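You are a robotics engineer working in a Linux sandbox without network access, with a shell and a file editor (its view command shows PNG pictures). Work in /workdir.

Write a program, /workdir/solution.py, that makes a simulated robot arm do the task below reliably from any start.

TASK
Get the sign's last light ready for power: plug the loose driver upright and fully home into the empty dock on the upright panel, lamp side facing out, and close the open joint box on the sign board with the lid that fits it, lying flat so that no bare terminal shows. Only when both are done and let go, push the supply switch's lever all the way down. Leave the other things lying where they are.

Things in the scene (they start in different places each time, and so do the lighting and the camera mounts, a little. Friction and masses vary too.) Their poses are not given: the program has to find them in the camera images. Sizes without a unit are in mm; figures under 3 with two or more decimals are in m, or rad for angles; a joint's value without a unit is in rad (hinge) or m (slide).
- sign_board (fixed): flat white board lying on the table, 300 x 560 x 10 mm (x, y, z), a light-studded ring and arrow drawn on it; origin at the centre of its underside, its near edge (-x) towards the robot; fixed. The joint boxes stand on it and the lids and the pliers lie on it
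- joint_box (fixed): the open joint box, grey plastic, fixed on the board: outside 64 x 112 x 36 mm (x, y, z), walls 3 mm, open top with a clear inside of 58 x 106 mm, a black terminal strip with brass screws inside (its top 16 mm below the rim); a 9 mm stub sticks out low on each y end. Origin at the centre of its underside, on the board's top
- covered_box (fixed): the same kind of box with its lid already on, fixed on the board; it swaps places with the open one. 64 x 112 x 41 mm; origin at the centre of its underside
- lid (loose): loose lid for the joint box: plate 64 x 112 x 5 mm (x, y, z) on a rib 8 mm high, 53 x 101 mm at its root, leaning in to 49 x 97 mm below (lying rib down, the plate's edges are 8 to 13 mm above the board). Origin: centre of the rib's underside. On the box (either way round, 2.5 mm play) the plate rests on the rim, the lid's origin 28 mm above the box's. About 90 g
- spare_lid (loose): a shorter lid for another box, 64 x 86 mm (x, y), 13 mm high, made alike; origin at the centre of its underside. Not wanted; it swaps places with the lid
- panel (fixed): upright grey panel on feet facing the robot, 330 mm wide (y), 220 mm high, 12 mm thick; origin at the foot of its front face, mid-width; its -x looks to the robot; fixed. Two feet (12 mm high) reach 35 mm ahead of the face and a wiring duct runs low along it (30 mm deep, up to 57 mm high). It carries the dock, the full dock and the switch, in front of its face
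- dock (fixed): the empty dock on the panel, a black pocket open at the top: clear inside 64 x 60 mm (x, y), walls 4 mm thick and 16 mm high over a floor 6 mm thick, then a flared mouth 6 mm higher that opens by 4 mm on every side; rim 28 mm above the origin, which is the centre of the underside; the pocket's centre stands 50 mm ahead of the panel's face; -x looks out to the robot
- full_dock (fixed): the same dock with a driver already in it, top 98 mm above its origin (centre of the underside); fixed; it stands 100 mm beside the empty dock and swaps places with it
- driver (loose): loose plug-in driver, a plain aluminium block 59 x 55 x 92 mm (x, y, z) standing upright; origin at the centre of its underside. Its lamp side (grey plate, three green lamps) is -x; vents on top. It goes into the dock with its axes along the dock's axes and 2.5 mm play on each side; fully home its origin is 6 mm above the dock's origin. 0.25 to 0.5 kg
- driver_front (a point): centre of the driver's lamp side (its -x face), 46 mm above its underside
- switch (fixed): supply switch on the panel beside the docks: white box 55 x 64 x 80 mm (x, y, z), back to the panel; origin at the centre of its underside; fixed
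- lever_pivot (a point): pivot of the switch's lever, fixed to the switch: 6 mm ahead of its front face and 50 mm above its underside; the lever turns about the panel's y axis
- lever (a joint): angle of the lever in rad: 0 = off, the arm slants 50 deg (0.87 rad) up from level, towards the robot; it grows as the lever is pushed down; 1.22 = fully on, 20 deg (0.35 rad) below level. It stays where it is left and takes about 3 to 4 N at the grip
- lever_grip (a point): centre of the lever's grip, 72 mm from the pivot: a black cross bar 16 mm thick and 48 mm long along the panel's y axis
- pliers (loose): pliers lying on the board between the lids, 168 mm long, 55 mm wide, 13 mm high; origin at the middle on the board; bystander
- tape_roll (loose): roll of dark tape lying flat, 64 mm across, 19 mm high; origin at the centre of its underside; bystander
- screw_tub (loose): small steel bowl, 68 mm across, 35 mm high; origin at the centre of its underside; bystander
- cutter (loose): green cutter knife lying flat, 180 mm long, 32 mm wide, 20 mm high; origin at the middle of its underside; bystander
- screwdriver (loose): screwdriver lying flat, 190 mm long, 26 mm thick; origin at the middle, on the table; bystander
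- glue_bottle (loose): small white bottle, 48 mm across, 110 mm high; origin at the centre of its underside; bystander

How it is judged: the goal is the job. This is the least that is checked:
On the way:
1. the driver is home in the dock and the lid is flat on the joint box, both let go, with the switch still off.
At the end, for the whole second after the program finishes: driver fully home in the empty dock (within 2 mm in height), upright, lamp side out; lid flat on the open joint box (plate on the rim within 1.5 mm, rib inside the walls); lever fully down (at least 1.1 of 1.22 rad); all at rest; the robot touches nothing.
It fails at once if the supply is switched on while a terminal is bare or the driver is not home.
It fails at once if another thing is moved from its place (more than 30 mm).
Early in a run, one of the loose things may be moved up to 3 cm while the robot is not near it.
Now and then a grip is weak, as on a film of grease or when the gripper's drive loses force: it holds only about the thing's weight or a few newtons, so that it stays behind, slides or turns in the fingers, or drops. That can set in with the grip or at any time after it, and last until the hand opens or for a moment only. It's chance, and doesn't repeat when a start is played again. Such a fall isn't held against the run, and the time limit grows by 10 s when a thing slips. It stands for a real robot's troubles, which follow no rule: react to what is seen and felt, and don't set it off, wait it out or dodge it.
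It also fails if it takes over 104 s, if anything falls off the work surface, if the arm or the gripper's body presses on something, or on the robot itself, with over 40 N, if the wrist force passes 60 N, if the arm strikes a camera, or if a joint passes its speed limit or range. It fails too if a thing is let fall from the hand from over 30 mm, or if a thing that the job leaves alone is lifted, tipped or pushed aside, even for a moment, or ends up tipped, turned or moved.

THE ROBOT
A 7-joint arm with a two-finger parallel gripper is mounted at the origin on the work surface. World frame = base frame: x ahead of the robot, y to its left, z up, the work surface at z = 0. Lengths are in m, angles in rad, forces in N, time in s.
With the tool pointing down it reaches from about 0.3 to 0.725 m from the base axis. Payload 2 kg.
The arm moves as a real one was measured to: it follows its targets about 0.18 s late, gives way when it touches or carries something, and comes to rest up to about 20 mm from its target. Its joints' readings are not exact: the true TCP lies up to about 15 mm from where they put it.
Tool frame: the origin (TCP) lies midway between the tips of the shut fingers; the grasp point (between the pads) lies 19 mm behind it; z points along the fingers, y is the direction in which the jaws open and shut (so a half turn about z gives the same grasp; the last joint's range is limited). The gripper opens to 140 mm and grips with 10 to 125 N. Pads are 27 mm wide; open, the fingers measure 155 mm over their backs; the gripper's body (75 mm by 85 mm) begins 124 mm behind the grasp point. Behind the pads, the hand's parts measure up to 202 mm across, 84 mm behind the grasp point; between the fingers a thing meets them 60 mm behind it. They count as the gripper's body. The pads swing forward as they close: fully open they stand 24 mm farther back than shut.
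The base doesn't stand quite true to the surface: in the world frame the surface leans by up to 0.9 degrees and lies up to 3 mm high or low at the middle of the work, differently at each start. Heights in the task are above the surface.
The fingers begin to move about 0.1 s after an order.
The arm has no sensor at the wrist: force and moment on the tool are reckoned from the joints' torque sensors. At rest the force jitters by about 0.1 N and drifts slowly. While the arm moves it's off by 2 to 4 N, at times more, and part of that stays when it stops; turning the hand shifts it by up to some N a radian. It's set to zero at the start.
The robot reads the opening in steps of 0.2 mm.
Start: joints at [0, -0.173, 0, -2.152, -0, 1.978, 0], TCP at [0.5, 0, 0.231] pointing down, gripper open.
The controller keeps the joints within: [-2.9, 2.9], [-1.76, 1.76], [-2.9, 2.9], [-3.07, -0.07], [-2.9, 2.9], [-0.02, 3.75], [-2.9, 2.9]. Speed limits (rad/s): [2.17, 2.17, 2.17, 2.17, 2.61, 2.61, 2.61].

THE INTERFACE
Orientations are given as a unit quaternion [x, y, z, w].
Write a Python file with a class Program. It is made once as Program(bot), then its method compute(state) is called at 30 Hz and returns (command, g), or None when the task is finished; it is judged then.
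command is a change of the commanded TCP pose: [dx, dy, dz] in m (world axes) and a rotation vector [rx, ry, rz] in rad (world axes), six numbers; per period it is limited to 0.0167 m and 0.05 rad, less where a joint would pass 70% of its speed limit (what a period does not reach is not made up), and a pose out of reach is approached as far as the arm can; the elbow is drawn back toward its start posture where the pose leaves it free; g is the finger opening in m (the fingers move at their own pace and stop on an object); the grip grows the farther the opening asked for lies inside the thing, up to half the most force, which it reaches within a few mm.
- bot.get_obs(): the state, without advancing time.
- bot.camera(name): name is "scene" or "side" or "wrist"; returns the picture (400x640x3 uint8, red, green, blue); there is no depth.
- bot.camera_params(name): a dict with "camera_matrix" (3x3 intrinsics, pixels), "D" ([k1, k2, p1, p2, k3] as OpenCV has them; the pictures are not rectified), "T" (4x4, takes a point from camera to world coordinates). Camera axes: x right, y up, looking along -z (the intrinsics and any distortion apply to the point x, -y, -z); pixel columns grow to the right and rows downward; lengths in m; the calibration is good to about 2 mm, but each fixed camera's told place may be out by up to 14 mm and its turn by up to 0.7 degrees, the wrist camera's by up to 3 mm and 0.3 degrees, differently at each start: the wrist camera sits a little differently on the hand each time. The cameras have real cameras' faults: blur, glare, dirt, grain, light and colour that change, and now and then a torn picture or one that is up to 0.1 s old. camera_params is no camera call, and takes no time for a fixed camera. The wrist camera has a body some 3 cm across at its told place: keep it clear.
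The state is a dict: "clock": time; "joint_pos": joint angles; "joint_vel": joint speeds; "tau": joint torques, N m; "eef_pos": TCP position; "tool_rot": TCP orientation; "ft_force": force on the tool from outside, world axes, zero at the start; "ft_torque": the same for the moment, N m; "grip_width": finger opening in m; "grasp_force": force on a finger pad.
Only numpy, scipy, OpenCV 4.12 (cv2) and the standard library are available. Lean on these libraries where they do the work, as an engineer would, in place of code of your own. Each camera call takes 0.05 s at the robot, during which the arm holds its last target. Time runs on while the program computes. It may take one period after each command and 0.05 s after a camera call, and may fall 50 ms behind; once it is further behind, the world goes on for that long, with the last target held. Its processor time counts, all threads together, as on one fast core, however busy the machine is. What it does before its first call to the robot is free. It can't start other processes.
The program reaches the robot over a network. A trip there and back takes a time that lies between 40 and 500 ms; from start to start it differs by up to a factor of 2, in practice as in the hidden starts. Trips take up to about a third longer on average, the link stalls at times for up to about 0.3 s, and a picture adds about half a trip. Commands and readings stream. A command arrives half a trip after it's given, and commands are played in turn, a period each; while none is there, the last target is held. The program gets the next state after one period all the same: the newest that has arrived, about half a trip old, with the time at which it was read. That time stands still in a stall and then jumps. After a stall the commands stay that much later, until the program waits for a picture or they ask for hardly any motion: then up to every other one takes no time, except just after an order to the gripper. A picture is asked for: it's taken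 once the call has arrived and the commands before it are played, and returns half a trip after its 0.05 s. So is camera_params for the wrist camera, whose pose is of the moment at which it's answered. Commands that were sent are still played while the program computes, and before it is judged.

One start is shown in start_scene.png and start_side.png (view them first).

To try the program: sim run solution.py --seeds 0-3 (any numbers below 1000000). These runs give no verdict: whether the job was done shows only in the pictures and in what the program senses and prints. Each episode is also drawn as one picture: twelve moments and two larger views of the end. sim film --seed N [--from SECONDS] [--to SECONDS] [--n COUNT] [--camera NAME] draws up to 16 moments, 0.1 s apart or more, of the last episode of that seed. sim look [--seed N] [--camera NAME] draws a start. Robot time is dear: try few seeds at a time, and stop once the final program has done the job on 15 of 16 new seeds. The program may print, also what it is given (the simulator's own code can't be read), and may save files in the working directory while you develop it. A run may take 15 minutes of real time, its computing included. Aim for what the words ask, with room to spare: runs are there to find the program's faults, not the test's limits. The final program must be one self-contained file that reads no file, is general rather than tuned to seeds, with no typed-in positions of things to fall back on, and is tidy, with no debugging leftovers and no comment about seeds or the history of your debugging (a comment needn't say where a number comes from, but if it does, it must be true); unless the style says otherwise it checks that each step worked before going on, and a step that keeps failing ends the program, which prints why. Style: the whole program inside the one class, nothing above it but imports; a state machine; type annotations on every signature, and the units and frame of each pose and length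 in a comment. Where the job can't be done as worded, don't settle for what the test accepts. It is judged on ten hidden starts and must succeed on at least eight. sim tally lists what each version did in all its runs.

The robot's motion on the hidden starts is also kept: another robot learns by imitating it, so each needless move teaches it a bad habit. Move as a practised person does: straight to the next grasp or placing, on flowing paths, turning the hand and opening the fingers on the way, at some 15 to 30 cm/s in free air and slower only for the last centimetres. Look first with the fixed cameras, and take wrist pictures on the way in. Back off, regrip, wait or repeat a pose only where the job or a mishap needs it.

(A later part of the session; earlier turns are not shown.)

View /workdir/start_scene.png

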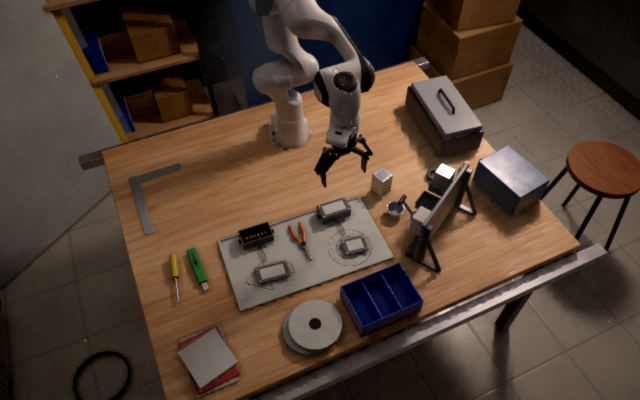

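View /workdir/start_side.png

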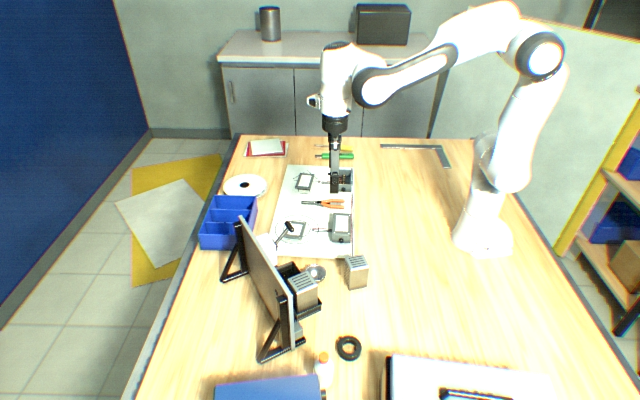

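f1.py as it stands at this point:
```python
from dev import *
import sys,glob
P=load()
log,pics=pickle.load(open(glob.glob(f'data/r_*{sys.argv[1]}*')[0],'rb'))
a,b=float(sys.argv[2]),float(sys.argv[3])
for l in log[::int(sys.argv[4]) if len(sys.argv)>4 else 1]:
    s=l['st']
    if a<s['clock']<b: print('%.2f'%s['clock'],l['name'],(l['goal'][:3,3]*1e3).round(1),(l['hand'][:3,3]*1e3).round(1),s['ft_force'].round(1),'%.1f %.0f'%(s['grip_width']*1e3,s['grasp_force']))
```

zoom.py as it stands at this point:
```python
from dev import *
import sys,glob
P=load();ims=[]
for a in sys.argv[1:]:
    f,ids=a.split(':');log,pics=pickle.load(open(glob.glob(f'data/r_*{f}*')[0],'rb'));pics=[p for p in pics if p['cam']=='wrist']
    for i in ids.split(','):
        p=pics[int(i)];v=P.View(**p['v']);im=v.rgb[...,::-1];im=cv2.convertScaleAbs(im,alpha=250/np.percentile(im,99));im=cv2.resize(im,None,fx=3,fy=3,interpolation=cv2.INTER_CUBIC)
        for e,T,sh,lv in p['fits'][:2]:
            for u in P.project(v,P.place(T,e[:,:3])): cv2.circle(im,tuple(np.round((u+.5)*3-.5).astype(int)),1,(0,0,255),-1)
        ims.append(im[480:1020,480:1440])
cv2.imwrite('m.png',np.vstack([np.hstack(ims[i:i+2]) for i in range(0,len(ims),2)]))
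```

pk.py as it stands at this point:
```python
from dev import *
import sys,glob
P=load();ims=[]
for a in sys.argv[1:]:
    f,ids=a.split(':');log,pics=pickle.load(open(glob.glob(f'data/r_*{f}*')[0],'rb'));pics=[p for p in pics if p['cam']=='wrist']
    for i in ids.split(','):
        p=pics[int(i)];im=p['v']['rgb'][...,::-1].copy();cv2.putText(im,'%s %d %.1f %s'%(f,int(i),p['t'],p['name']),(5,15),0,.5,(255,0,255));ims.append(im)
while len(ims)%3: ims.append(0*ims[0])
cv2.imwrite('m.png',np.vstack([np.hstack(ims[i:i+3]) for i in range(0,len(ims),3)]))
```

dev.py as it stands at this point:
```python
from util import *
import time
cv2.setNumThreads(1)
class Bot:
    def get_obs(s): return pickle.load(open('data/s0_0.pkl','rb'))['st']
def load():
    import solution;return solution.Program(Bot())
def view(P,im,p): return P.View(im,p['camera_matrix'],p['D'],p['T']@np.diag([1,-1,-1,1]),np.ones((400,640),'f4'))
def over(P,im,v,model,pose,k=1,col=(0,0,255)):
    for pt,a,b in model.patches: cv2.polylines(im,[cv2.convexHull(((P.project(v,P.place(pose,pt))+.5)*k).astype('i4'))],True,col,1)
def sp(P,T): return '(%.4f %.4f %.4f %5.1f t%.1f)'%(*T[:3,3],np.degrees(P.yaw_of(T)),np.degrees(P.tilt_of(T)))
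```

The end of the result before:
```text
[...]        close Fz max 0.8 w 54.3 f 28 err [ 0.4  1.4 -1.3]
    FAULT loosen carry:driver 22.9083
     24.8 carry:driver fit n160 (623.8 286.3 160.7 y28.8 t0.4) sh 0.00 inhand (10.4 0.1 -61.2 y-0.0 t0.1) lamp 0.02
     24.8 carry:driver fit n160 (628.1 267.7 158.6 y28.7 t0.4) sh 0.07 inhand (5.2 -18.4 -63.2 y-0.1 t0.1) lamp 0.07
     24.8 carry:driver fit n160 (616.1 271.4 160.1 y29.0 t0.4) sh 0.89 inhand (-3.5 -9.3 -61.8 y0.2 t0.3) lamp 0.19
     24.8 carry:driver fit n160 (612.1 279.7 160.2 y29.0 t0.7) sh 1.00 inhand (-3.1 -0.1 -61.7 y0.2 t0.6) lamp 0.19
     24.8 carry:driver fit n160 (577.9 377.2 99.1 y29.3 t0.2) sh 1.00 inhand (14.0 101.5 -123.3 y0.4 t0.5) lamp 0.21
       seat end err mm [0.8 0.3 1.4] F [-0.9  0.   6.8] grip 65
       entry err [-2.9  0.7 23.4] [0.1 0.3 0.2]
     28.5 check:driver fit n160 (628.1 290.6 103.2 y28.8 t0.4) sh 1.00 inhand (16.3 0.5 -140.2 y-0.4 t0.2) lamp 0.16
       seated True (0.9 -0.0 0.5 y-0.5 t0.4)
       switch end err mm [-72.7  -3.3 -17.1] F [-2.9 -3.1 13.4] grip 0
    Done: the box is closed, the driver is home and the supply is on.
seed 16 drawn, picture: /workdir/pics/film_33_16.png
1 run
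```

```bash
cd /workdir && python3 f1.py 190309820 3.8 6.3 2; python3 zoom.py 190309820:0,2 198314100:0,4; cp m.png z.png; python3 pk.py 190309820:0,2 198314100:5
```

View /workdir/m.png

```text
3.83 grasp:lid [ 615.2 -369.    21.4] [ 615.6 -351.5   60.6] [-1.5  1.3  3.8] 136.0 0
3.90 grasp:lid [ 615.2 -369.4   16.5] [ 614.3 -354.2   54.8] [0.8 1.  1.8] 136.0 0
3.97 grasp:lid [ 615.1 -369.4   12.9] [ 613.5 -357.6   47.5] [-1.2  1.7  2.5] 136.0 0
4.03 grasp:lid [ 615.1 -369.4   10.2] [ 612.8 -361.4   38.8] [-1.   0.6  2.5] 136.0 0
4.10 grasp:lid [ 615.1 -369.4    8.3] [ 611.9 -364.6   29.6] [-0.5  0.1  1.1] 136.0 0
4.17 grasp:lid [ 615.1 -369.4    7.3] [ 610.9 -366.4   21. ] [-1.1 -0.2  0.9] 136.0 0
4.23 grasp:lid [ 615.1 -369.4    7.1] [ 610.2 -367.    14.1] [-1.8  0.9  0.7] 136.0 0
4.30 grasp:lid [ 615.1 -369.4    7. ] [ 609.9 -366.8    9.3] [-1.9 -1.   2.3] 136.0 0
4.37 grasp:lid [ 615.1 -369.4    7. ] [ 610.1 -366.3    6.5] [-1.5 -0.6  1.5] 136.0 0
4.43 grasp:lid [ 615.1 -369.4    7. ] [ 610.5 -365.8    5.5] [-2.2 -0.7  2.2] 136.0 0
4.50 grasp:lid [ 615.1 -369.4    7. ] [ 611.  -365.5    5.6] [-2.2 -0.3  2.1] 136.0 0
4.57 grasp:lid [ 615.1 -369.4    7. ] [ 611.9 -365.6    6.2] [-2.4 -0.2  0.4] 136.0 0
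4.63 grasp:lid [ 615.1 -369.4    7. ] [ 613.1 -366.1    7.3] [-2.  -0.4  1.3] 136.0 0
4.70 grasp:lid [ 615.1 -369.4    7. ] [ 614.6 -366.9    8.5] [-1.7  0.1  0.2] 136.0 0
4.77 grasp:lid [ 615.1 -369.4    7. ] [ 615.8 -367.8    9.5] [-0.5  0.9 -0.2] 136.0 0
4.83 grasp:lid [ 615.1 -369.4    7. ] [ 616.6 -368.5    9.9] [-0.2  1.2 -0.4] 135.1 0
4.90 grasp:lid [ 615.1 -369.4    7. ] [ 616.9 -368.9   10. ] [-0.1  1.4 -0.1] 127.8 0
4.96 grasp:lid [ 615.1 -369.4    7. ] [ 616.9 -369.    10. ] [-0.2  1.7  0.5] 121.4 0
5.03 grasp:lid [ 615.1 -369.4    7. ] [ 618.3 -368.6   11. ] [0.3 1.9 4.7] 112.8 2
5.10 grasp:lid [ 615.1 -369.4    7. ] [ 620.3 -369.    12.7] [-0.7 -0.7  3.5] 109.5 0
5.17 grasp:lid [ 615.1 -369.4    7. ] [ 620.2 -369.2   12.7] [ 0.5 -0.6  4.6] 109.5 1
5.23 grasp:lid [ 615.1 -369.4    7. ] [ 620.2 -369.2   12.6] [ 0.  -0.7  4.3] 109.5 1
5.30 grasp:lid [ 615.1 -369.4    7. ] [ 620.1 -369.2   12.6] [ 0.3 -0.6  4.1] 109.5 1
5.37 grasp:lid [ 615.1 -369.4    7. ] [ 620.1 -369.2   12.5] [ 0.1 -0.8  4.1] 109.5 1
5.43 grasp:lid [ 615.1 -369.4    7. ] [ 620.1 -369.2   12.5] [-0.  -0.8  4.2] 109.5 1
5.50 grasp:lid [ 615.1 -369.4    7. ] [ 620.1 -369.2   12.5] [-0.  -0.8  4.2] 109.5 1
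5.57 grasp:lid [ 615.1 -369.4    7. ] [ 620.2 -369.2   12.5] [-0.2 -0.6  4.4] 109.5 1
5.63 grasp:lid [ 615.1 -369.4    7. ] [ 620.2 -369.2   12.5] [-0.2 -0.4  4.5] 109.5 1
5.70 grasp:lid [ 615.1 -369.4    7. ] [ 620.2 -369.2   12.5] [-0.2 -0.4  4.5] 109.5 1
5.77 grasp:lid [ 615.1 -369.4    7. ] [ 620.2 -369.2   12.5] [-0.3 -0.5  4.5] 109.5 1
5.83 grasp:lid [ 615.1 -369.4    7. ] [ 620.2 -369.2   12.5] [-0.6 -0.4  4.5] 109.5 1
5.90 recover:lid [ 615.1 -369.4    7.3] [ 620.2 -369.2   12.5] [-0.5 -0.6  4.5] 109.5 1
5.97 recover:lid [ 615.1 -369.4    9.2] [ 620.2 -369.2   12.5] [-0.6 -0.6  4.6] 109.5 1
6.03 recover:lid [ 615.1 -369.4   13.9] [ 620.2 -369.2   12.5] [-0.6 -0.5  4.6] 109.5 1
6.10 recover:lid [ 615.1 -369.4   21.3] [ 620.  -369.4   12.3] [-0.6 -0.8  2.2] 117.5 0
6.17 recover:lid [ 615.1 -369.4   30.4] [ 619.7 -369.8   12.2] [-1.   0.3  2.5] 133.7 0
6.23 recover:lid [ 615.1 -369.4   39.7] [ 619.5 -370.1   12.4] [-0.3  0.8  2.2] 136.0 0
```

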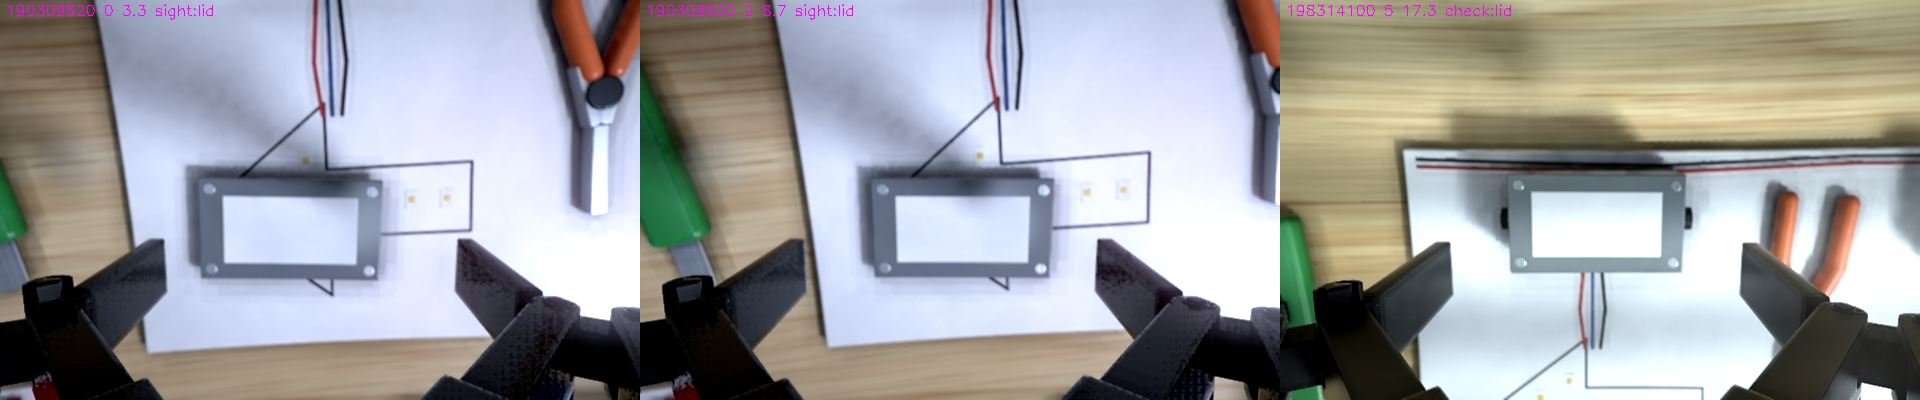

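```bash
cd /workdir && cat > c6.py <<'E'
from dev import *
import glob,os
P=load()
for fn in sorted(glob.glob('data/r_*'),key=os.path.getmtime):
    log,pics=pickle.load(open(fn,'rb'))
    for p in pics:
        if p['cam']=='wrist' and p['name']=='sight:lid':
            v=P.View(**p['v']);v.clear[:]=1;h=p['hand'];M=P.finger_model(p['st']['grip_width']);o=[]
            for y,rg in ((0,(14,8,4,2.5,2)),(-.003,(8,6,4,2.5,2)),(0,(8,6,4,2.5,2)),(.003,(8,6,4,2.5,2))):
                a,s=P.fit(v,M,h@P.pose(y=y),(.003,.003),rg);o.append('%5.1f %5.1f %5.1f s%.2f |'%(*((np.linalg.inv(h)@a)[:3,3]*1e3),s))
            print(fn[-10:],*o)
print()
for fn in sorted(glob.glob('data/r_*'),key=os.path.getmtime)[5:]:
    log,pics=pickle.load(open(fn,'rb'))
    i=0
    while i<len(log):
        if log[i]['name'].startswith('grasp'):
            j=i
            while j<len(log) and log[j]['name']==log[i]['name']: j+=1
            g=log[j-1]['goal'];k=next(k for k in range(i,j) if np.abs(log[k]['goal']-g).max()<1e-4)
            e=lambda n:np.round((np.linalg.inv(g)@log[min(n,j-1)]['hand'])[:3,3]*1e3,1)
            c=next((n for n in range(i,j) if log[n]['g']<log[i]['g']),j)
            print(fn[-10:],log[i]['name'][6:9],'close cmd +%d'%(c-k),*['+%d %s'%(d,e(k+d)) for d in (4,8,12)],'touch',e(c+11));i=j
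        else: i+=1
E
OMP_NUM_THREADS=1 python3 c6.py
```

```text
768819.pkl  -1.1  -1.5  -2.6 s0.74 |  -1.1  -1.5  -2.5 s0.71 |  -1.1  -1.5  -2.5 s0.74 |  -2.5   1.1   8.8 s0.38 |
017237.pkl   1.2  -0.9   1.9 s0.44 |  -0.7  -0.7   5.4 s0.38 |   1.5  -0.9   1.7 s0.18 |  -0.3  -0.8   1.8 s0.29 |
017231.pkl   0.9  -3.6  -0.1 s0.56 |   0.7  -3.6  -0.1 s0.53 |   0.9  -3.5   1.0 s0.62 |   0.0   3.0   0.0 s0.00 |
017231.pkl   0.8  -3.6  -0.2 s0.57 |   0.7  -3.6  -0.2 s0.64 |   0.9  -3.5   0.4 s0.68 |   0.0   3.0   0.0 s0.00 |
017231.pkl   0.9  -3.6  -0.2 s0.53 |   0.7  -3.6  -0.2 s0.57 |   1.1  -3.5   2.6 s0.35 |   0.0   3.0   0.0 s0.00 |
017231.pkl   0.9  -3.6  -0.3 s0.62 |   0.8  -3.6  -0.3 s0.56 |   0.9  -3.5   1.3 s0.56 |   0.0   3.0   0.0 s0.00 |
015784.pkl  -0.5  -1.6   1.3 s0.56 |  -0.5  -1.6   1.6 s0.68 |  -0.5  -1.6   1.4 s0.68 |  -0.5  -1.6   1.6 s0.68 |
016339.pkl   1.7  -0.8  -0.9 s0.79 |   1.7  -0.8  -0.6 s0.68 |   1.6  -0.9  -0.7 s0.62 |   8.7   6.8 -18.2 s0.21 |
470499.pkl   0.9  -3.6  -0.1 s0.65 |   0.7  -3.5  -0.1 s0.56 |   0.9  -3.5   1.4 s0.56 |  -0.0   3.0   0.0 s0.00 |
470488.pkl   1.7  -0.9  -0.8 s0.62 |   1.7  -0.8  -0.6 s0.62 |   1.7  -0.8  -0.9 s0.71 |   8.8   6.8 -18.0 s0.29 |
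471582.pkl   1.2  -0.9   1.9 s0.44 |  -0.7  -0.7   5.4 s0.38 |   0.0   0.0   0.0 s0.00 |  -0.1  -0.8   3.4 s0.32 |
470797.pkl  -0.5  -1.6   1.3 s0.44 |  -0.5  -1.6   1.5 s0.68 |  -0.5  -1.6   1.4 s0.65 |  -0.5  -1.6   1.5 s0.68 |
470797.pkl   0.1  -0.0   0.4 s0.71 |   0.1  -0.0   0.7 s0.68 |   0.1  -0.0   0.4 s0.68 |   9.1  10.4 -26.3 s0.38 |
890095.pkl  -0.1  -0.6   2.0 s0.59 |  -0.0  -0.7   2.2 s0.74 |  -0.0  -0.6   2.1 s0.53 |  -0.1  -0.7   2.4 s0.62 |
890746.pkl  -0.2  -2.4   1.1 s0.71 |  -0.4  -2.4   1.1 s0.71 |  -1.8  -2.3   3.3 s0.21 |   0.0   3.0   0.0 s0.00 |
890321.pkl   0.3  -2.4   0.6 s0.65 |   0.2  -2.4   0.5 s0.65 |   0.3  -2.4   0.6 s0.74 |   0.0   3.0   0.0 s0.00 |
890321.pkl   2.2  -2.7  -4.7 s0.62 |   2.2  -2.7  -5.0 s0.62 |   0.2  -0.0   0.4 s0.56 |  -2.1  -2.8  12.7 s0.09 |
979433.pkl  -1.4  -1.9   1.7 s0.56 |  -1.4  -1.9   1.7 s0.59 |  -1.1  -1.9   1.8 s0.56 |  -1.2  -1.9   2.4 s0.68 |
936917.pkl   1.6  -0.2  -0.8 s0.29 |   1.8  -0.2  -1.4 s0.29 |   1.8  -0.2  -1.4 s0.38 |  -0.4  -0.2   1.0 s0.44 |
886113.pkl   1.0  -3.7  -0.8 s0.74 |   1.0  -3.7  -1.3 s0.88 |   4.7   0.5 -11.4 s0.47 |   0.0   3.0   0.0 s0.00 |
886295.pkl  -0.8  -0.2   0.7 s0.91 |  -0.8  -0.2   0.9 s0.91 |  -0.8  -0.2   0.7 s0.88 |  -0.8  -0.2   0.9 s0.85 |
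032831.pkl  -0.6   0.3   0.9 s0.88 |  -0.6   0.3   1.3 s0.65 |  -0.5   0.3   0.9 s0.71 |  -0.5   0.3   1.3 s0.59 |
032831.pkl   0.0   0.0  -0.0 s0.91 |   0.1   0.0   0.2 s0.74 |   0.1   0.0  -0.0 s0.85 |   0.0   0.0   0.1 s0.85 |
651167.pkl   0.8  -0.7   1.3 s0.65 |   0.8  -0.7   1.6 s0.65 |   0.7  -0.7   1.2 s0.38 |   3.8   3.1 -10.5 s0.26 |
309820.pkl  -1.4  -4.2   4.4 s0.24 |  -0.5  -4.3   1.6 s0.74 |  -0.5  -4.3   2.3 s0.56 |  35.5  12.2  -8.8 s0.13 |
309820.pkl   2.6  -1.9  -4.6 s0.50 |   1.9  -1.8  -4.8 s0.62 |   2.0  -1.7  -4.8 s0.62 |   0.0   3.0   0.0 s0.00 |
309820.pkl  -2.4  -1.7   4.0 s0.38 |  -2.0  -3.4   2.1 s0.14 |  -2.4  -1.7   3.9 s0.53 |  -2.5  -1.7   4.1 s0.44 |
309820.pkl  -1.9  -1.0   1.7 s0.53 |  -1.8  -1.0   1.9 s0.59 |  -1.8  -1.1   2.4 s0.59 |  -2.1  -1.3   3.0 s0.59 |
314100.pkl   1.3  -1.8   1.2 s0.79 |   1.2  -1.8   1.2 s0.68 |  -0.6  -1.9   3.6 s0.35 |   4.4   2.7  -9.6 s0.57 |
314100.pkl  -0.2   0.0  -0.2 s0.43 |   0.1   0.0   0.0 s0.59 |  -0.2   0.0  -0.3 s0.41 |  -0.0   0.0   0.3 s0.59 |

470499.pkl lid close cmd +29 +4 [-5.2  0.4  1.9] +8 [-5.2  0.4 -1. ] +12 [-4.5  0.5 -0.5] touch [1.3 0.6 1.6]
470499.pkl dri close cmd +4 +4 [-0.6 -0.7  0.3] +8 [-0.4 -0.3 -1.5] +12 [-0.1  0.  -1.5] touch [-0.1  0.1 -1.5]
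470488.pkl lid close cmd +29 +4 [-5.3  5.2  0.4] +8 [-4.6  5.8 -1.6] +12 [-2.8  4.8  0. ] touch [0.6 0.2 1.3]
470488.pkl dri close cmd +4 +4 [-0.6 -1.   0.3] +8 [-0.5 -0.4 -2. ] +12 [-0.2 -0.2 -2. ] touch [-0.1 -0.2 -2.1]
471582.pkl lid close cmd +30 +4 [-4.   4.5  2.5] +8 [-4.4  4.4 -1.9] +12 [-3.5  3.7 -1. ] touch [ 1.5 -0.7  1.2]
471582.pkl dri close cmd +6 +4 [-1.  -0.3  2.4] +8 [-0.8  0.2 -1.6] +12 [-0.5  0.5 -1.7] touch [-0.2  0.8 -1.7]
470797.pkl lid close cmd +30 +4 [-2.9  1.9  3.8] +8 [-2.9  1.5  0.3] +12 [-2.6  1.5  0.2] touch [-1.1  1.2  0.5]
470797.pkl lid close cmd +16 +4 [-1.3 -1.9  3.5] +8 [-1.3 -1.9 -0.5] +12 [-1.1 -1.8 -0.6] touch [-0.6 -1.2 -0.4]
470797.pkl dri close cmd +6 +4 [-1.  -0.4  2.1] +8 [-0.7 -0.3 -1.3] +12 [-0.3 -0.1 -1.4] touch [-0.1 -0.  -1.5]
890095.pkl lid close cmd +27 +4 [-4.   1.2  3.6] +8 [-3.8  1.6 -0.2] +12 [-3.3  1.8 -0.4] touch [-1.   0.6 -0.5]
890095.pkl dri close cmd +5 +4 [-1.2 -0.2  1.3] +8 [-0.9  0.2 -1.3] +12 [-0.6  0.3 -1.3] touch [-0.5  0.3 -1.3]
890746.pkl lid close cmd +30 +4 [-3.7  5.   3.5] +8 [-4.2  5.  -1.3] +12 [-3.5  4.7 -1.1] touch [ 1.2 -0.9  1.4]
890746.pkl dri close cmd +7 +4 [-1.4 -0.8  2.7] +8 [-1.3 -0.3 -1.5] +12 [-1.   0.1 -2. ] touch [-0.6  0.4 -2. ]
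890321.pkl lid close cmd +30 +4 [-3.6  1.7  6.8] +8 [-3.6  2.3  2. ] +12 [-3.2  2.5  1.1] touch [-0.7  0.8  1.2]
890321.pkl lid close cmd +11 +4 [ 1.6 -1.1 18.4] +8 [1.1 1.2 6. ] +12 [ 0.8  1.2 -1.5] touch [ 1.   0.9 -2.5]
890321.pkl dri close cmd +6 +4 [-1.  -0.7  2.3] +8 [-0.8 -0.6 -1. ] +12 [-0.5 -0.4 -1. ] touch [-0.3 -0.3 -1. ]
979433.pkl lid close cmd +9 +4 [-3.3  2.4  5.5] +8 [-3.2  2.5  0.3] +12 [-2.8  2.5 -0.3] touch [-2.2  2.1 -0.4]
979433.pkl dri close cmd +7 +4 [-1.3 -0.9  3.6] +8 [-1.2 -0.7 -1.1] +12 [-0.9 -0.2 -1.7] touch [-0.7  0.3 -1.7]
936917.pkl lid close cmd +31 +4 [-4.7  6.2  4.6] +8 [-5.5  5.4 -1.2] +12 [-5.7  4.3 -1.5] touch [0.3 0.1 1.6]
936917.pkl dri close cmd +6 +4 [-1.5 -1.   2.1] +8 [-1.3 -0.8 -0.9] +12 [-1.  -0.4 -1.2] touch [-0.9 -0.2 -1.1]
886113.pkl lid close cmd +31 +4 [-6.6  1.9  5.3] +8 [-6.7  2.1 -0.1] +12 [-6.1  2.7 -0.5] touch [-0.2  0.7  2.3]
886113.pkl dri close cmd +6 +4 [-0.5 -0.8  2.7] +8 [-0.5 -0.2 -1.4] +12 [-0.3  0.3 -1.5] touch [-0.1  0.6 -1.4]
886295.pkl lid close cmd +30 +4 [-6.5  3.1  0.5] +8 [-6.2  3.5 -1.9] +12 [-4.4  3.3 -0.5] touch [0.9 0.2 1.5]
886295.pkl dri close cmd +5 +4 [-1.5 -0.4  1.3] +8 [-1.2 -0.3 -1.5] +12 [-0.9 -0.1 -1.5] touch [-0.8 -0.  -1.5]
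032831.pkl lid close cmd +31 +4 [-6.2  4.   3.5] +8 [-6.3  4.  -1.1] +12 [-5.7  4.  -1. ] touch [0.4 0.3 1.6]
032831.pkl lid close cmd +11 +4 [-0.2  1.7 19.3] +8 [-1.5  1.8  4.9] +12 [-1.6  1.7 -1.1] touch [-1.2  1.2 -1.9]
032831.pkl dri close cmd +6 +4 [-1.3 -0.8  3.1] +8 [-1.1 -0.5 -0.9] +12 [-0.9 -0.  -1.2] touch [-0.7  0.4 -1.1]
651167.pkl lid close cmd +30 +4 [-5.7 -0.4  3.9] +8 [-5.9 -0.5 -0.2] +12 [-5.4 -0.4 -0.1] touch [1.5 0.3 1.5]
651167.pkl dri close cmd +5 +4 [-1.  -1.1  0.8] +8 [-1.  -0.7 -1.7] +12 [-0.7 -0.5 -1.8] touch [-0.5 -0.4 -1.8]
309820.pkl lid close cmd +13 +4 [-5.4  2.1  0.6] +8 [-4.8  3.2 -1.7] +12 [-3.   3.2 -0.3] touch [1.9 0.6 2.9]
309820.pkl lid close cmd +5 +4 [-1.5  0.9  0.8] +8 [-1.4  1.  -1.8] +12 [-1.1  1.  -1.7] touch [-0.9  1.  -1.7]
309820.pkl lid close cmd +5 +4 [-1.7 -1.2  0.6] +8 [-1.4 -0.6 -1.3] +12 [-0.9 -0.4 -1.2] touch [-0.8 -0.4 -1.2]
309820.pkl lid close cmd +4 +4 [-1.2 -0.6  0.1] +8 [-1.1 -0.5 -1.8] +12 [-0.7 -0.5 -1.7] touch [-0.7 -0.6 -1.7]
314100.pkl lid close cmd +31 +4 [-6.   3.   6.6] +8 [-5.8  3.5  0. ] +12 [-4.9  4.5 -1.4] touch [0.9 0.2 1.7]
314100.pkl lid close cmd +7 +4 [-2.3 -0.3  5.9] +8 [-2.2 -0.1 -0.8] +12 [-1.9  0.1 -1.8] touch [-1.4  0.3 -1.7]
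314100.pkl dri close cmd +6 +4 [-0.6 -1.2  2.9] +8 [-0.8 -0.8 -1. ] +12 [-0.7 -0.3 -1.6] touch [-0.5  0.  -1.6]
```

```bash
cd /workdir && cat a3.py; echo ------; cat a5.py; ls *.py
```

```text
from util import *
from scipy.optimize import least_squares
import sys
log,pics=pickle.load(open('data/s1_1.pkl','rb'))
clk=np.array([l[0]['clock'] for l in log]);Q=np.array([l[0]['joint_pos'] for l in log])
q0=np.array([0,-.173,0,-2.152,0,1.978,0])
# issue time of command i ~ clock + const within each segment
seg=[1]+[p['i'] for p in pics[3:-2]]+[len(log)]
ti=np.zeros(len(log))
for a,b in zip(seg[:-1],seg[1:]):
    if b>a: k=np.arange(a,b);ti[a:b]=k/30+np.percentile(clk[a:b]-k/30,70)
ti[0]=ti[1]-1/30
C=np.array([l[1] for l in log]);Cq=np.array([l[2] for l in log])
T=np.arange(ti[0],ti[-1],1/30);idx=np.searchsorted(ti,T+1e-6)-1
Ci=np.c_[[np.interp(T,ti,C[:,k]) for k in range(3)]].T
rv=(R.from_quat(Cq)*R.from_quat([1,0,0,0]).inv()).as_rotvec()[:,2];Ry=(R.from_euler('z',np.interp(T,ti,rv))*R.from_quat([1,0,0,0])).as_matrix()
Qm=np.c_[[np.interp(T,clk,Q[:,k]) for k in range(7)]].T
Js=np.array([fk(q,.3509)[2] for q in Qm]);Jf=np.array([fk(q,.107)[2] for q in Qm])
from functools import lru_cache
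@lru_cache(None)
def ik(k3,ko):
    q=q0.copy();out=[];w=np.array([ko,ko,k3,ko,ko,ko,ko])
    for i in range(len(T)):
        for it in range(2):
            p,Rm,J=fk(q,.3509);e=np.r_[Ci[i]-p,cv2.Rodrigues(Ry[i]@Rm.T)[0][:,0]]
            Jp=np.linalg.pinv(J);q=q+Jp@e+((np.eye(7)-Jp@J)@(w*(q0-q)) if it==0 else 0)
        out.append(q)
    return np.array(out)
def sim(x,JJ):
    D=ik(x[0],x[1]);D=np.c_[[np.interp(T-x[2],T,D[:,k]) for k in range(7)]].T
    f=x[3:10];Kq=np.diag([40,30,50,25,35,25,10.])*x[10];Kx=np.diag([750*x[11]]*3+[15*x[12]]*3);Dq=np.diag([4,6,5,5,3,2,1.])*x[13];Dx=np.diag([37]*3+[2]*3)*x[14]
    M=0;q=Qm[0].copy();o=[];dt=1/30;v=np.zeros(7)
    for i in range(len(T)):
        J=JJ[i];K=Kq+J.T@Kx@J;A=Dq+J.T@Dx@J+K*dt;b=K@(D[i]-q)-Jf[i][2]*x[15]+np.r_[0,x[16],0,x[17],0,x[18],0]-M*(0)
        for it in range(8):
            for j in range(7):
                r=b[j]-A[j]@v+A[j,j]*v[j];v[j]=(max(r-f[j],0)+min(r+f[j],0))/A[j,j]
        q=q+v*dt;o.append(q)
    return np.array(o)
def res(x,JJ):
    e=sim(x,JJ)-Qm;c=np.einsum('nij,nj->ni',Js,e);return np.c_[e*.1,c[:,:3],c[:,3:]*.2].ravel()*1e3
for nm,JJ in (('flange',Jf),):
    x=np.r_[.02,0.001,.26,.4,1.1,.4,.8,.9,.5,.4,1,1,1,1,1,3,.1,.1,.1]
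    r=least_squares(res,x,args=(JJ,),diff_step=1e-3,x_scale=np.abs(x)+.02,loss='soft_l1',max_nfev=30,bounds=(np.r_[0,-.1,0,[0]*12,[-20]*4],np.inf))
    print(nm,r.cost,r.x,r.fun.reshape(-1,13).std(0),flush=True)
    e=r.fun.reshape(-1,13);plot([('q',T,e[:,:7]*10),('p',T,e[:,7:10]),('r',T,e[:,10:]*5),('q3',T,np.c_[Qm[:,2],sim(r.x,JJ)[:,2]])],f'm_{nm}.png')
------
from util import *
q0=np.array([0,-.173,0,-2.152,0,1.978,0]);dt=1/30
F=np.array([0.37,1.385,0.475,1.26,1.13,0.72,0.5]);Kq=np.diag([40,30,50,25,35,25,10.])*1.46;Kx=np.diag([490.]*3+[13.8]*3);Dq=np.diag([4,6,5,5,3,2,1.]);Dx=np.diag([11]*3+[.6]*3)
def traj(pts):
    out=[];p=np.array([.5,0,.231,0]);marks=[]
    for t,T,hold in pts:
        t=np.array(t);n=int(T*30)
        for i in range(1,n+1): u=i/n;out.append(p+(t-p)*u*u*(3-2*u))
        marks.append(len(out));out+=[t]*hold;p=t
    return np.array(out),marks
ref,marks=traj([((.59,-.02,.09,0),1,18),((.605,-.01,.03,.2),.8,0),((.605,-.01,0,.2),.6,20),((.605,-.01,.05,.2),.4,0),((.52,-.31,.09,0),1.6,18),((.455,-.32,.065,.03),.8,0),((.455,-.32,.043,.03),.8,20),((.455,-.32,.1,.03),.5,18),((.43,.22,.15,.3),2.5,18),((.44,.21,.05,.35),1,20),((.44,.21,.1,.35),.4,0),((.57,.35,.22,.44),1.2,18),((.6,.355,.185,.46),.8,0),((.6,.355,.15,.46),.9,20)])
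def run(ff,ki,delay,fs=1,eps=.003,rate=.3,lagerr=0):
    q=q0.copy();qd=q0.copy();v=np.zeros(7);cm=[];Qs=[];X=[];s=np.zeros(7);bias=np.zeros(6);bias[2]=.004;E=[]
    pose=lambda r:(r[:3],(R.from_euler('z',r[3])*R.from_quat([1,0,0,0])))
    w=np.zeros(7);w[2]=.021;corr=np.zeros(6);lag=delay+7+lagerr
    for i,r in enumerate(ref):
        qm=Qs[max(i-1-delay,0)] if i else q;pm,Rm,Jm=fk(qm,.3509);Jf=fk(qm,.107)[2]
        pr,rr=pose(ref[max(i-lag,0):max(i-lag,0)+1].mean(0));e=np.r_[pr-pm,(rr*R.from_matrix(Rm).inv()).as_rotvec()]
        vv=(ref[max(i-lag+3,0)]-ref[max(i-lag-3,0)])*5;sp=np.linalg.norm(vv[:3])+.1*abs(vv[3])
        u=vv[:3]/np.sqrt(vv[:3]@vv[:3]+.02**2);e[:3]-=u*(u@e[:3])
        db=ki*dt*e/(1+(sp/.1)**2);bias+=db
        d=r-ref[max(i-1,0)];tw=np.r_[d[:3],0,0,d[3]]+db;Jp=np.linalg.pinv(Jm);dq=Jp@tw+(np.eye(7)-Jp@Jm)@(w*(q0-qm))
        s=np.clip(s+np.clip(dq/eps,-rate,rate),-1,1);c=bias+ff*Jm@np.linalg.solve(Kq+Jf.T@Kx@Jf,F*s)
        pr,rr=pose(r);cm.append((pr+c[:3],(R.from_rotvec(c[3:])*rr).as_matrix()))
        pc,Rc=cm[max(i-4,0)]
        for it in range(2):
            p,Rm,J=fk(qd,.3509);Jp=np.linalg.pinv(J);qd=qd+Jp@np.r_[pc-p,cv2.Rodrigues(Rc@Rm.T)[0][:,0]]+((np.eye(7)-Jp@J)@(w*(q0-qd)) if it==0 else 0)
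        J=fk(q,.107)[2];K=Kq+J.T@Kx@J;A=Dq+J.T@Dx@J+K*dt;b=K@(qd-q)-J[2]*4.5+np.r_[0,-.69,0,.47,0,.59,0];f=F*fs
        for it in range(10):
            for j in range(7): x=b[j]-A[j]@v+A[j,j]*v[j];v[j]=(max(x-f[j],0)+min(x+f[j],0))/A[j,j]
        q=q+v*dt;Qs.append(q);p,Rm,_=fk(q,.3509);X.append(np.r_[p,(R.from_matrix(Rm)*R.from_quat([1,0,0,0])).as_rotvec()])
    X=np.array(X);o=[]
    for m in (2,6,9,13):
        k=marks[m];o.append(np.r_[np.abs(X[k-5:k+8,:2]-ref[k-1,:2]).max()*1e3,(X[k+14,2]-ref[k-1,2])*1e3,np.degrees(np.abs(X[k+3,3:]-[0,0,ref[k-1,3]]).max())])
    return np.round(np.ravel(o),1)
for ff,ki,eps in ((0,0,1),(0,1,1),(0,2,1),(.9,0,.003),(.9,1,.003),(.9,1.5,.003),(.7,1.5,.003),(.9,1,.001),(.8,1.5,.0015)):
  for delay,fs in ((4,1),(4,.8),(12,1.15)): print(ff,ki,eps,delay,fs,run(ff,ki,delay,fs,eps))
a1.py
a2.py
a3.py
a4.py
a5.py
c1.py
c2.py
c3.py
c4.py
c5.py
c6.py
dev.py
dev2.py
devsol.py
e1.py
e2.py
e3.py
e4.py
e5.py
e6.py
ed.py
extra.py
f1.py
fa.py
fault.py
fb.py
l1.py
pk.py
probe0.py
probe1.py
reg.py
reg2.py
show.py
solution.py
t1.py
t2.py
t3.py
t4.py
t5.py
t6.py
t7.py
t8.py
t9.py
util.py
wrap.py
zoom.py
zoomb.py
```

```bash
cd /workdir && cat > c7.py <<'E'
from dev import *
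import sys,glob
P=load();np.set_printoptions(linewidth=220,suppress=True)
log,pics=pickle.load(open(glob.glob(f'data/r_*{sys.argv[1]}*')[0],'rb'))
sc=np.array([1e3]*3+[57.3]*3)
for i in range(0,int(sys.argv[2]),3):
    l=log[i];m=log[i+10]
    print(i,l['name'][:5],'goal',(l['goal'][:3,3]*1e3).round(),'err',(P.twist(l['goal'],m['hand'])*sc).round(1),'lead',((P.twist(l['goal'],l['sent'])-l['bias'])*sc).round(1),'bias',(l['bias']*sc).round(1),'qd',(m['st']['joint_vel']*100).round().astype(int))
E
python3 c7.py 118886113 135
```

```text
0 sight goal [499.  -0. 230.] err [-0.   0.1  0.  -0.  -0.   0. ] lead [ 0.6 -0.1  5.4 -0.  -0.1  0. ] bias [-0.  0. -0. -0.  0.  0.] qd [0 0 0 0 0 0 0]
3 sight goal [500.  -3. 228.] err [-1.3  3.2  1.7  0.   0.   0.1] lead [ 6.  -2.3  4.1 -0.2 -0.4  0.7] bias [-0.  0. -0.  0.  0.  0.] qd [0 0 0 0 0 0 0]
6 sight goal [505. -15. 222.] err [-5.4 14.6  8.   0.  -0.1  0.5] lead [ 8.  -5.2  5.  -0.7 -0.4  1. ] bias [-0.  0. -0. -0.  0.  0.] qd [ 0  2 -4  0  0  6  0]
9 sight goal [513. -35. 212.] err [-10.1  28.7  16.5  -0.   -0.4   1. ] lead [ 8.  -5.2  5.  -0.7 -0.4  1. ] bias [-0.  0. -0. -0.  0.  0.] qd [ -7  10 -11   0  -3  16  -8]
12 sight goal [521. -56. 201.] err [-12.1  34.1  20.8  -0.1  -0.7   1.2] lead [ 8.  -5.2  5.  -0.7 -0.4  1. ] bias [ 0. -0. -0.  0.  0. -0.] qd [-18  25 -18   4  -1  24 -21]
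15 sight goal [529. -77. 190.] err [-12.9  34.1  21.5  -0.   -0.8   1.2] lead [ 8.  -5.2  5.  -0.7 -0.4  1. ] bias [ 0. -0. -0. -0.  0. -0.] qd [-23  37 -20  11   0  26 -27]
18 sight goal [538. -97. 179.] err [-13.2  31.6  20.4  -0.1  -0.7   1.2] lead [ 7.9 -5.2  5.  -0.7 -0.4  1. ] bias [-0. -0. -0. -0.  0. -0.] qd [-23  44 -19  18   0  25 -26]
21 sight goal [ 546. -118.  168.] err [-13.4  29.3  18.9  -0.2  -0.6   1.1] lead [ 7.9 -5.4  5.  -0.7 -0.4  1. ] bias [-0. -0. -0.  0.  0. -0.] qd [-22  46 -16  23   0  22 -23]
24 sight goal [ 554. -139.  157.] err [-14.5  29.9  19.   -0.4  -0.5   1.2] lead [ 7.7 -5.7  4.9 -0.8 -0.4  1. ] bias [-0.1 -0.  -0.1  0.   0.  -0. ] qd [-21  47 -13  27   0  19 -20]
27 sight goal [ 563. -160.  146.] err [-14.5  27.4  18.   -0.7  -0.4   1.2] lead [ 7.6 -5.3  4.8 -0.6 -0.4  0.9] bias [-0.1  0.  -0.1  0.   0.  -0. ] qd [-22  48 -11  31   0  15 -19]
30 sight goal [ 571. -181.  135.] err [-16.   28.7  19.2  -1.   -0.2   1.4] lead [ 7.9 -2.4  4.6  0.  -0.5  0.7] bias [-0.1  0.  -0.1  0.   0.  -0. ] qd [-24  49  -8  35   6  12 -19]
33 sight goal [ 579. -202.  124.] err [-16.   29.3  18.7  -0.7  -0.1   1.2] lead [ 8.5  0.5  4.5  0.7 -0.6  0.5] bias [-0.   0.  -0.2  0.   0.  -0. ] qd [-26  51  -5  41  19   7 -23]
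36 sight goal [ 588. -223.  113.] err [-16.2  32.1  19.1  -0.1  -0.2   1. ] lead [ 8.5  0.3  4.4  0.7 -0.6  0.5] bias [-0.   0.1 -0.2  0.   0.  -0. ] qd [-27  53  -4  45  17   5 -21]
39 sight goal [ 596. -243.  102.] err [-16.4  33.1  19.4   0.1  -0.2   0.9] lead [ 8.5 -0.1  4.3  0.7 -0.7  0.5] bias [ 0.   0.1 -0.2  0.   0.1 -0.1] qd [-27  55  -3  50  11   4 -18]
42 sight goal [ 604. -264.   91.] err [-16.8  33.4  19.6   0.1  -0.1   0.9] lead [ 8.6 -0.4  4.2  0.6 -0.7  0.5] bias [ 0.1  0.1 -0.3  0.   0.1 -0.1] qd [-27  57  -1  55   9   1 -15]
45 sight goal [ 612. -285.   80.] err [-16.9  33.5  19.6   0.1  -0.1   0.8] lead [ 8.6 -0.7  4.2  0.6 -0.7  0.5] bias [ 0.1  0.1 -0.3  0.   0.1 -0.1] qd [-27  59   0  60   9   0 -13]
48 sight goal [ 620. -303.   71.] err [-15.4  30.4  18.1   0.   -0.2   0.7] lead [ 8.6 -1.   4.1  0.5 -0.8  0.5] bias [ 0.1  0.2 -0.3  0.   0.1 -0.1] qd [-26  60   0  63   8   0 -11]
51 sight goal [ 623. -312.   66.] err [-11.3  20.9  13.1  -0.2  -0.4   0.3] lead [ 8.6 -1.1  4.1  0.5 -0.8  0.5] bias [ 0.1  0.2 -0.3  0.   0.1 -0.1] qd [-22  56   0  59   5   0  -9]
54 sight goal [ 624. -314.   65.] err [ 6.7 -3.2 -0.7 -0.8 -1.  -0.2] lead [ 8.3 -2.   4.1  0.2 -0.7  0.5] bias [ 0.2  0.2 -0.3  0.   0.1 -0.1] qd [-13  39   0  40   0   0  -4]
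57 sight goal [ 624. -314.   65.] err [ 6.7 -3.2 -0.6 -0.8 -1.  -0.2] lead [ 7.  -4.2  4.3 -0.4 -0.5  0.3] bias [ 0.2  0.2 -0.3  0.   0.1 -0.1] qd [0 0 0 0 0 0 0]
60 sight goal [ 624. -314.   65.] err [ 6.7 -3.2 -0.6 -0.8 -1.  -0.2] lead [ 5.7 -6.   4.6 -0.9 -0.2 -0.1] bias [ 0.2  0.2 -0.3  0.   0.1 -0.1] qd [0 0 0 0 0 0 0]
63 sight goal [ 624. -314.   65.] err [ 6.  -2.8 -0.7 -0.8 -0.9 -0.2] lead [ 5.4 -5.9  4.9 -0.9 -0.2 -0.5] bias [ 0.2  0.2 -0.3  0.   0.1 -0.1] qd [ 0  0  0  1  0 -5  0]
66 grasp goal [ 624. -315.   64.] err [ 5.5 -1.9 -0.2 -0.7 -0.7 -0.2] lead [ 4.5 -5.4  4.5 -0.8  0.1 -0.5] bias [-0.4  0.5 -0.3  0.1  0.1 -0.1] qd [-1  0  1  0  0  0  0]
69 grasp goal [ 623. -318.   60.] err [ 5.1  0.9  3.  -0.6 -0.7 -0.1] lead [ 6.  -6.2  4.3 -0.9 -0.2 -0.2] bias [-1.   0.8 -0.2  0.2  0.2 -0. ] qd [-8  4  5  0  0  0  0]
72 grasp goal [ 622. -325.   50.] err [ 3.   5.6  7.2 -0.2 -0.4  0. ] lead [ 6.9 -4.7  4.2 -0.5 -0.5  0.3] bias [-1.6  1.1 -0.2  0.3  0.3 -0. ] qd [-15  11   8   1   0   0   0]
75 grasp goal [ 621. -333.   39.] err [-0.2  8.4  9.1  0.3 -0.  -0. ] lead [ 8.1 -2.6  4.2  0.1 -0.8  0.8] bias [-2.1  1.3 -0.1  0.3  0.4 -0. ] qd [-18  18   8   2   0   9  -1]
78 grasp goal [ 620. -337.   28.] err [-2.7  7.6  9.1  0.5  0.1 -0.2] lead [ 7.4 -0.8  3.7  0.4 -0.9  0.6] bias [-2.6  1.5 -0.1  0.4  0.5  0. ] qd [-14  19   6   0   0  15  -2]
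81 grasp goal [ 620. -338.   20.] err [-4.7  5.1  6.2  0.7  0.3 -0.4] lead [ 4.2 -0.3  3.   0.2 -0.7  0.7] bias [-2.8  1.5 -0.1  0.4  0.5  0. ] qd [-6 17  3  0  0 14  0]
84 grasp goal [ 620. -338.   15.] err [-5.9  3.5  0.9  0.6  0.5 -0.4] lead [ 1.1 -1.3  2.4 -0.2 -0.4  0.7] bias [-2.8  1.5 -0.   0.4  0.5  0. ] qd [ 0 10  1  0 -5  9  0]
87 grasp goal [ 620. -338.   12.] err [-6.   3.5 -0.5  0.5  0.7 -0.2] lead [-0.1 -3.2  2.5 -0.7 -0.1  0.5] bias [-2.8  1.4 -0.   0.4  0.5  0.1] qd [ 0  4  2  0 -3  4  0]
90 grasp goal [ 620. -338.   11.] err [-5.7  4.  -0.7  0.4  0.7 -0. ] lead [ 0.2 -3.2  2.5 -0.7 -0.1  0.1] bias [-2.6  1.3  0.   0.4  0.5  0.1] qd [ 0  0  1  0 -2  1  0]
93 grasp goal [ 620. -338.   11.] err [-5.1  4.1 -0.5  0.3  0.6  0. ] lead [ 1.3 -3.8  2.8 -0.8 -0.1 -0.3] bias [-2.3  1.   0.1  0.3  0.5  0.1] qd [ 0  0  0  0 -1  1  0]
96 grasp goal [ 620. -338.   11.] err [-4.6  3.9 -0.2  0.3  0.6  0.1] lead [ 2.6 -4.4  3.  -0.8 -0.1 -0.5] bias [-1.9  0.8  0.1  0.3  0.4  0.1] qd [ 0  0  1  1 -2  0  0]
99 grasp goal [ 620. -338.   11.] err [-3.4  3.4  0.9  0.2  0.5  0.2] lead [ 4.  -5.1  3.3 -0.8 -0.1 -0.5] bias [-1.4  0.5  0.2  0.3  0.4  0.1] qd [-2  0  2  3 -2  0  0]
102 grasp goal [ 620. -338.   11.] err [-1.8  2.8  2.2  0.1  0.3  0.3] lead [ 5.4 -5.9  3.6 -0.9 -0.2 -0.5] bias [-0.9  0.1  0.2  0.2  0.3  0.1] qd [-2  0  3  4 -2  0  0]
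105 grasp goal [ 620. -338.   11.] err [-0.6  2.   3.1  0.   0.2  0.4] lead [ 6.  -6.2  3.7 -0.9 -0.2 -0.5] bias [-0.4 -0.3  0.2  0.2  0.3  0.1] qd [-3  1  3  3 -2  0  0]
108 grasp goal [ 620. -338.   11.] err [-0.4  1.8  3.3 -0.   0.2  0.4] lead [ 6.  -6.2  3.8 -0.9 -0.2 -0.5] bias [-0.  -0.6  0.2  0.2  0.2  0.1] qd [-3  1  3  2 -2  0  0]
111 grasp goal [ 620. -338.   11.] err [ 0.   1.1  3.2 -0.   0.1  0.4] lead [ 6.  -6.2  3.8 -0.9 -0.2 -0.5] bias [ 0.2 -0.9  0.1  0.2  0.2  0.1] qd [-3  1  3  1 -2  0  0]
114 grasp goal [ 620. -338.   11.] err [-0.   0.8  2.8  0.   0.2  0.4] lead [ 6.  -6.2  3.8 -0.9 -0.2 -0.5] bias [ 0.3 -1.1 -0.1  0.2  0.1  0.1] qd [-1  1  1  1  0  0  0]
117 grasp goal [ 620. -338.   11.] err [-0.   0.7  2.6  0.   0.2  0.4] lead [ 6.  -6.2  3.8 -0.9 -0.2 -0.5] bias [ 0.4 -1.3 -0.4  0.2  0.1  0. ] qd [-1  0  2  0 -1  0  1]
120 grasp goal [ 620. -338.   11.] err [-0.   0.7  2.4  0.   0.2  0.4] lead [ 6.  -6.2  3.9 -0.9 -0.2 -0.5] bias [ 0.4 -1.4 -0.6  0.2  0.1  0. ] qd [-2  0  2  0 -2  0  1]
123 grasp goal [ 620. -338.   11.] err [-0.   0.7  2.3  0.   0.2  0.4] lead [ 5.9 -6.1  4.  -0.9 -0.2 -0.5] bias [ 0.4 -1.4 -0.6  0.2  0.1  0. ] qd [-2  0  2  0 -2  0  1]
126 grasp goal [ 620. -338.   11.] err [-0.1  0.7  2.2  0.   0.2  0.4] lead [ 5.8 -6.   4.1 -0.9 -0.2 -0.5] bias [ 0.4 -1.4 -0.6  0.2  0.1  0. ] qd [-2  0  2  0 -2  0  1]
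129 grasp goal [ 620. -338.   11.] err [0.  0.6 2.3 0.  0.2 0.3] lead [ 5.7 -6.   4.2 -0.9 -0.2 -0.5] bias [ 0.4 -1.4 -0.6  0.2  0.1  0. ] qd [-1 -3  1  4  1 -8  2]
132 grasp goal [ 620. -338.   11.] err [ 1.   0.   3.2 -0.   0.   0.3] lead [ 5.6 -5.9  4.3 -0.9 -0.2 -0.5] bias [ 0.4 -1.4 -0.6  0.2  0.1  0. ] qd [-2  1  2  0 -1  1  1]
```

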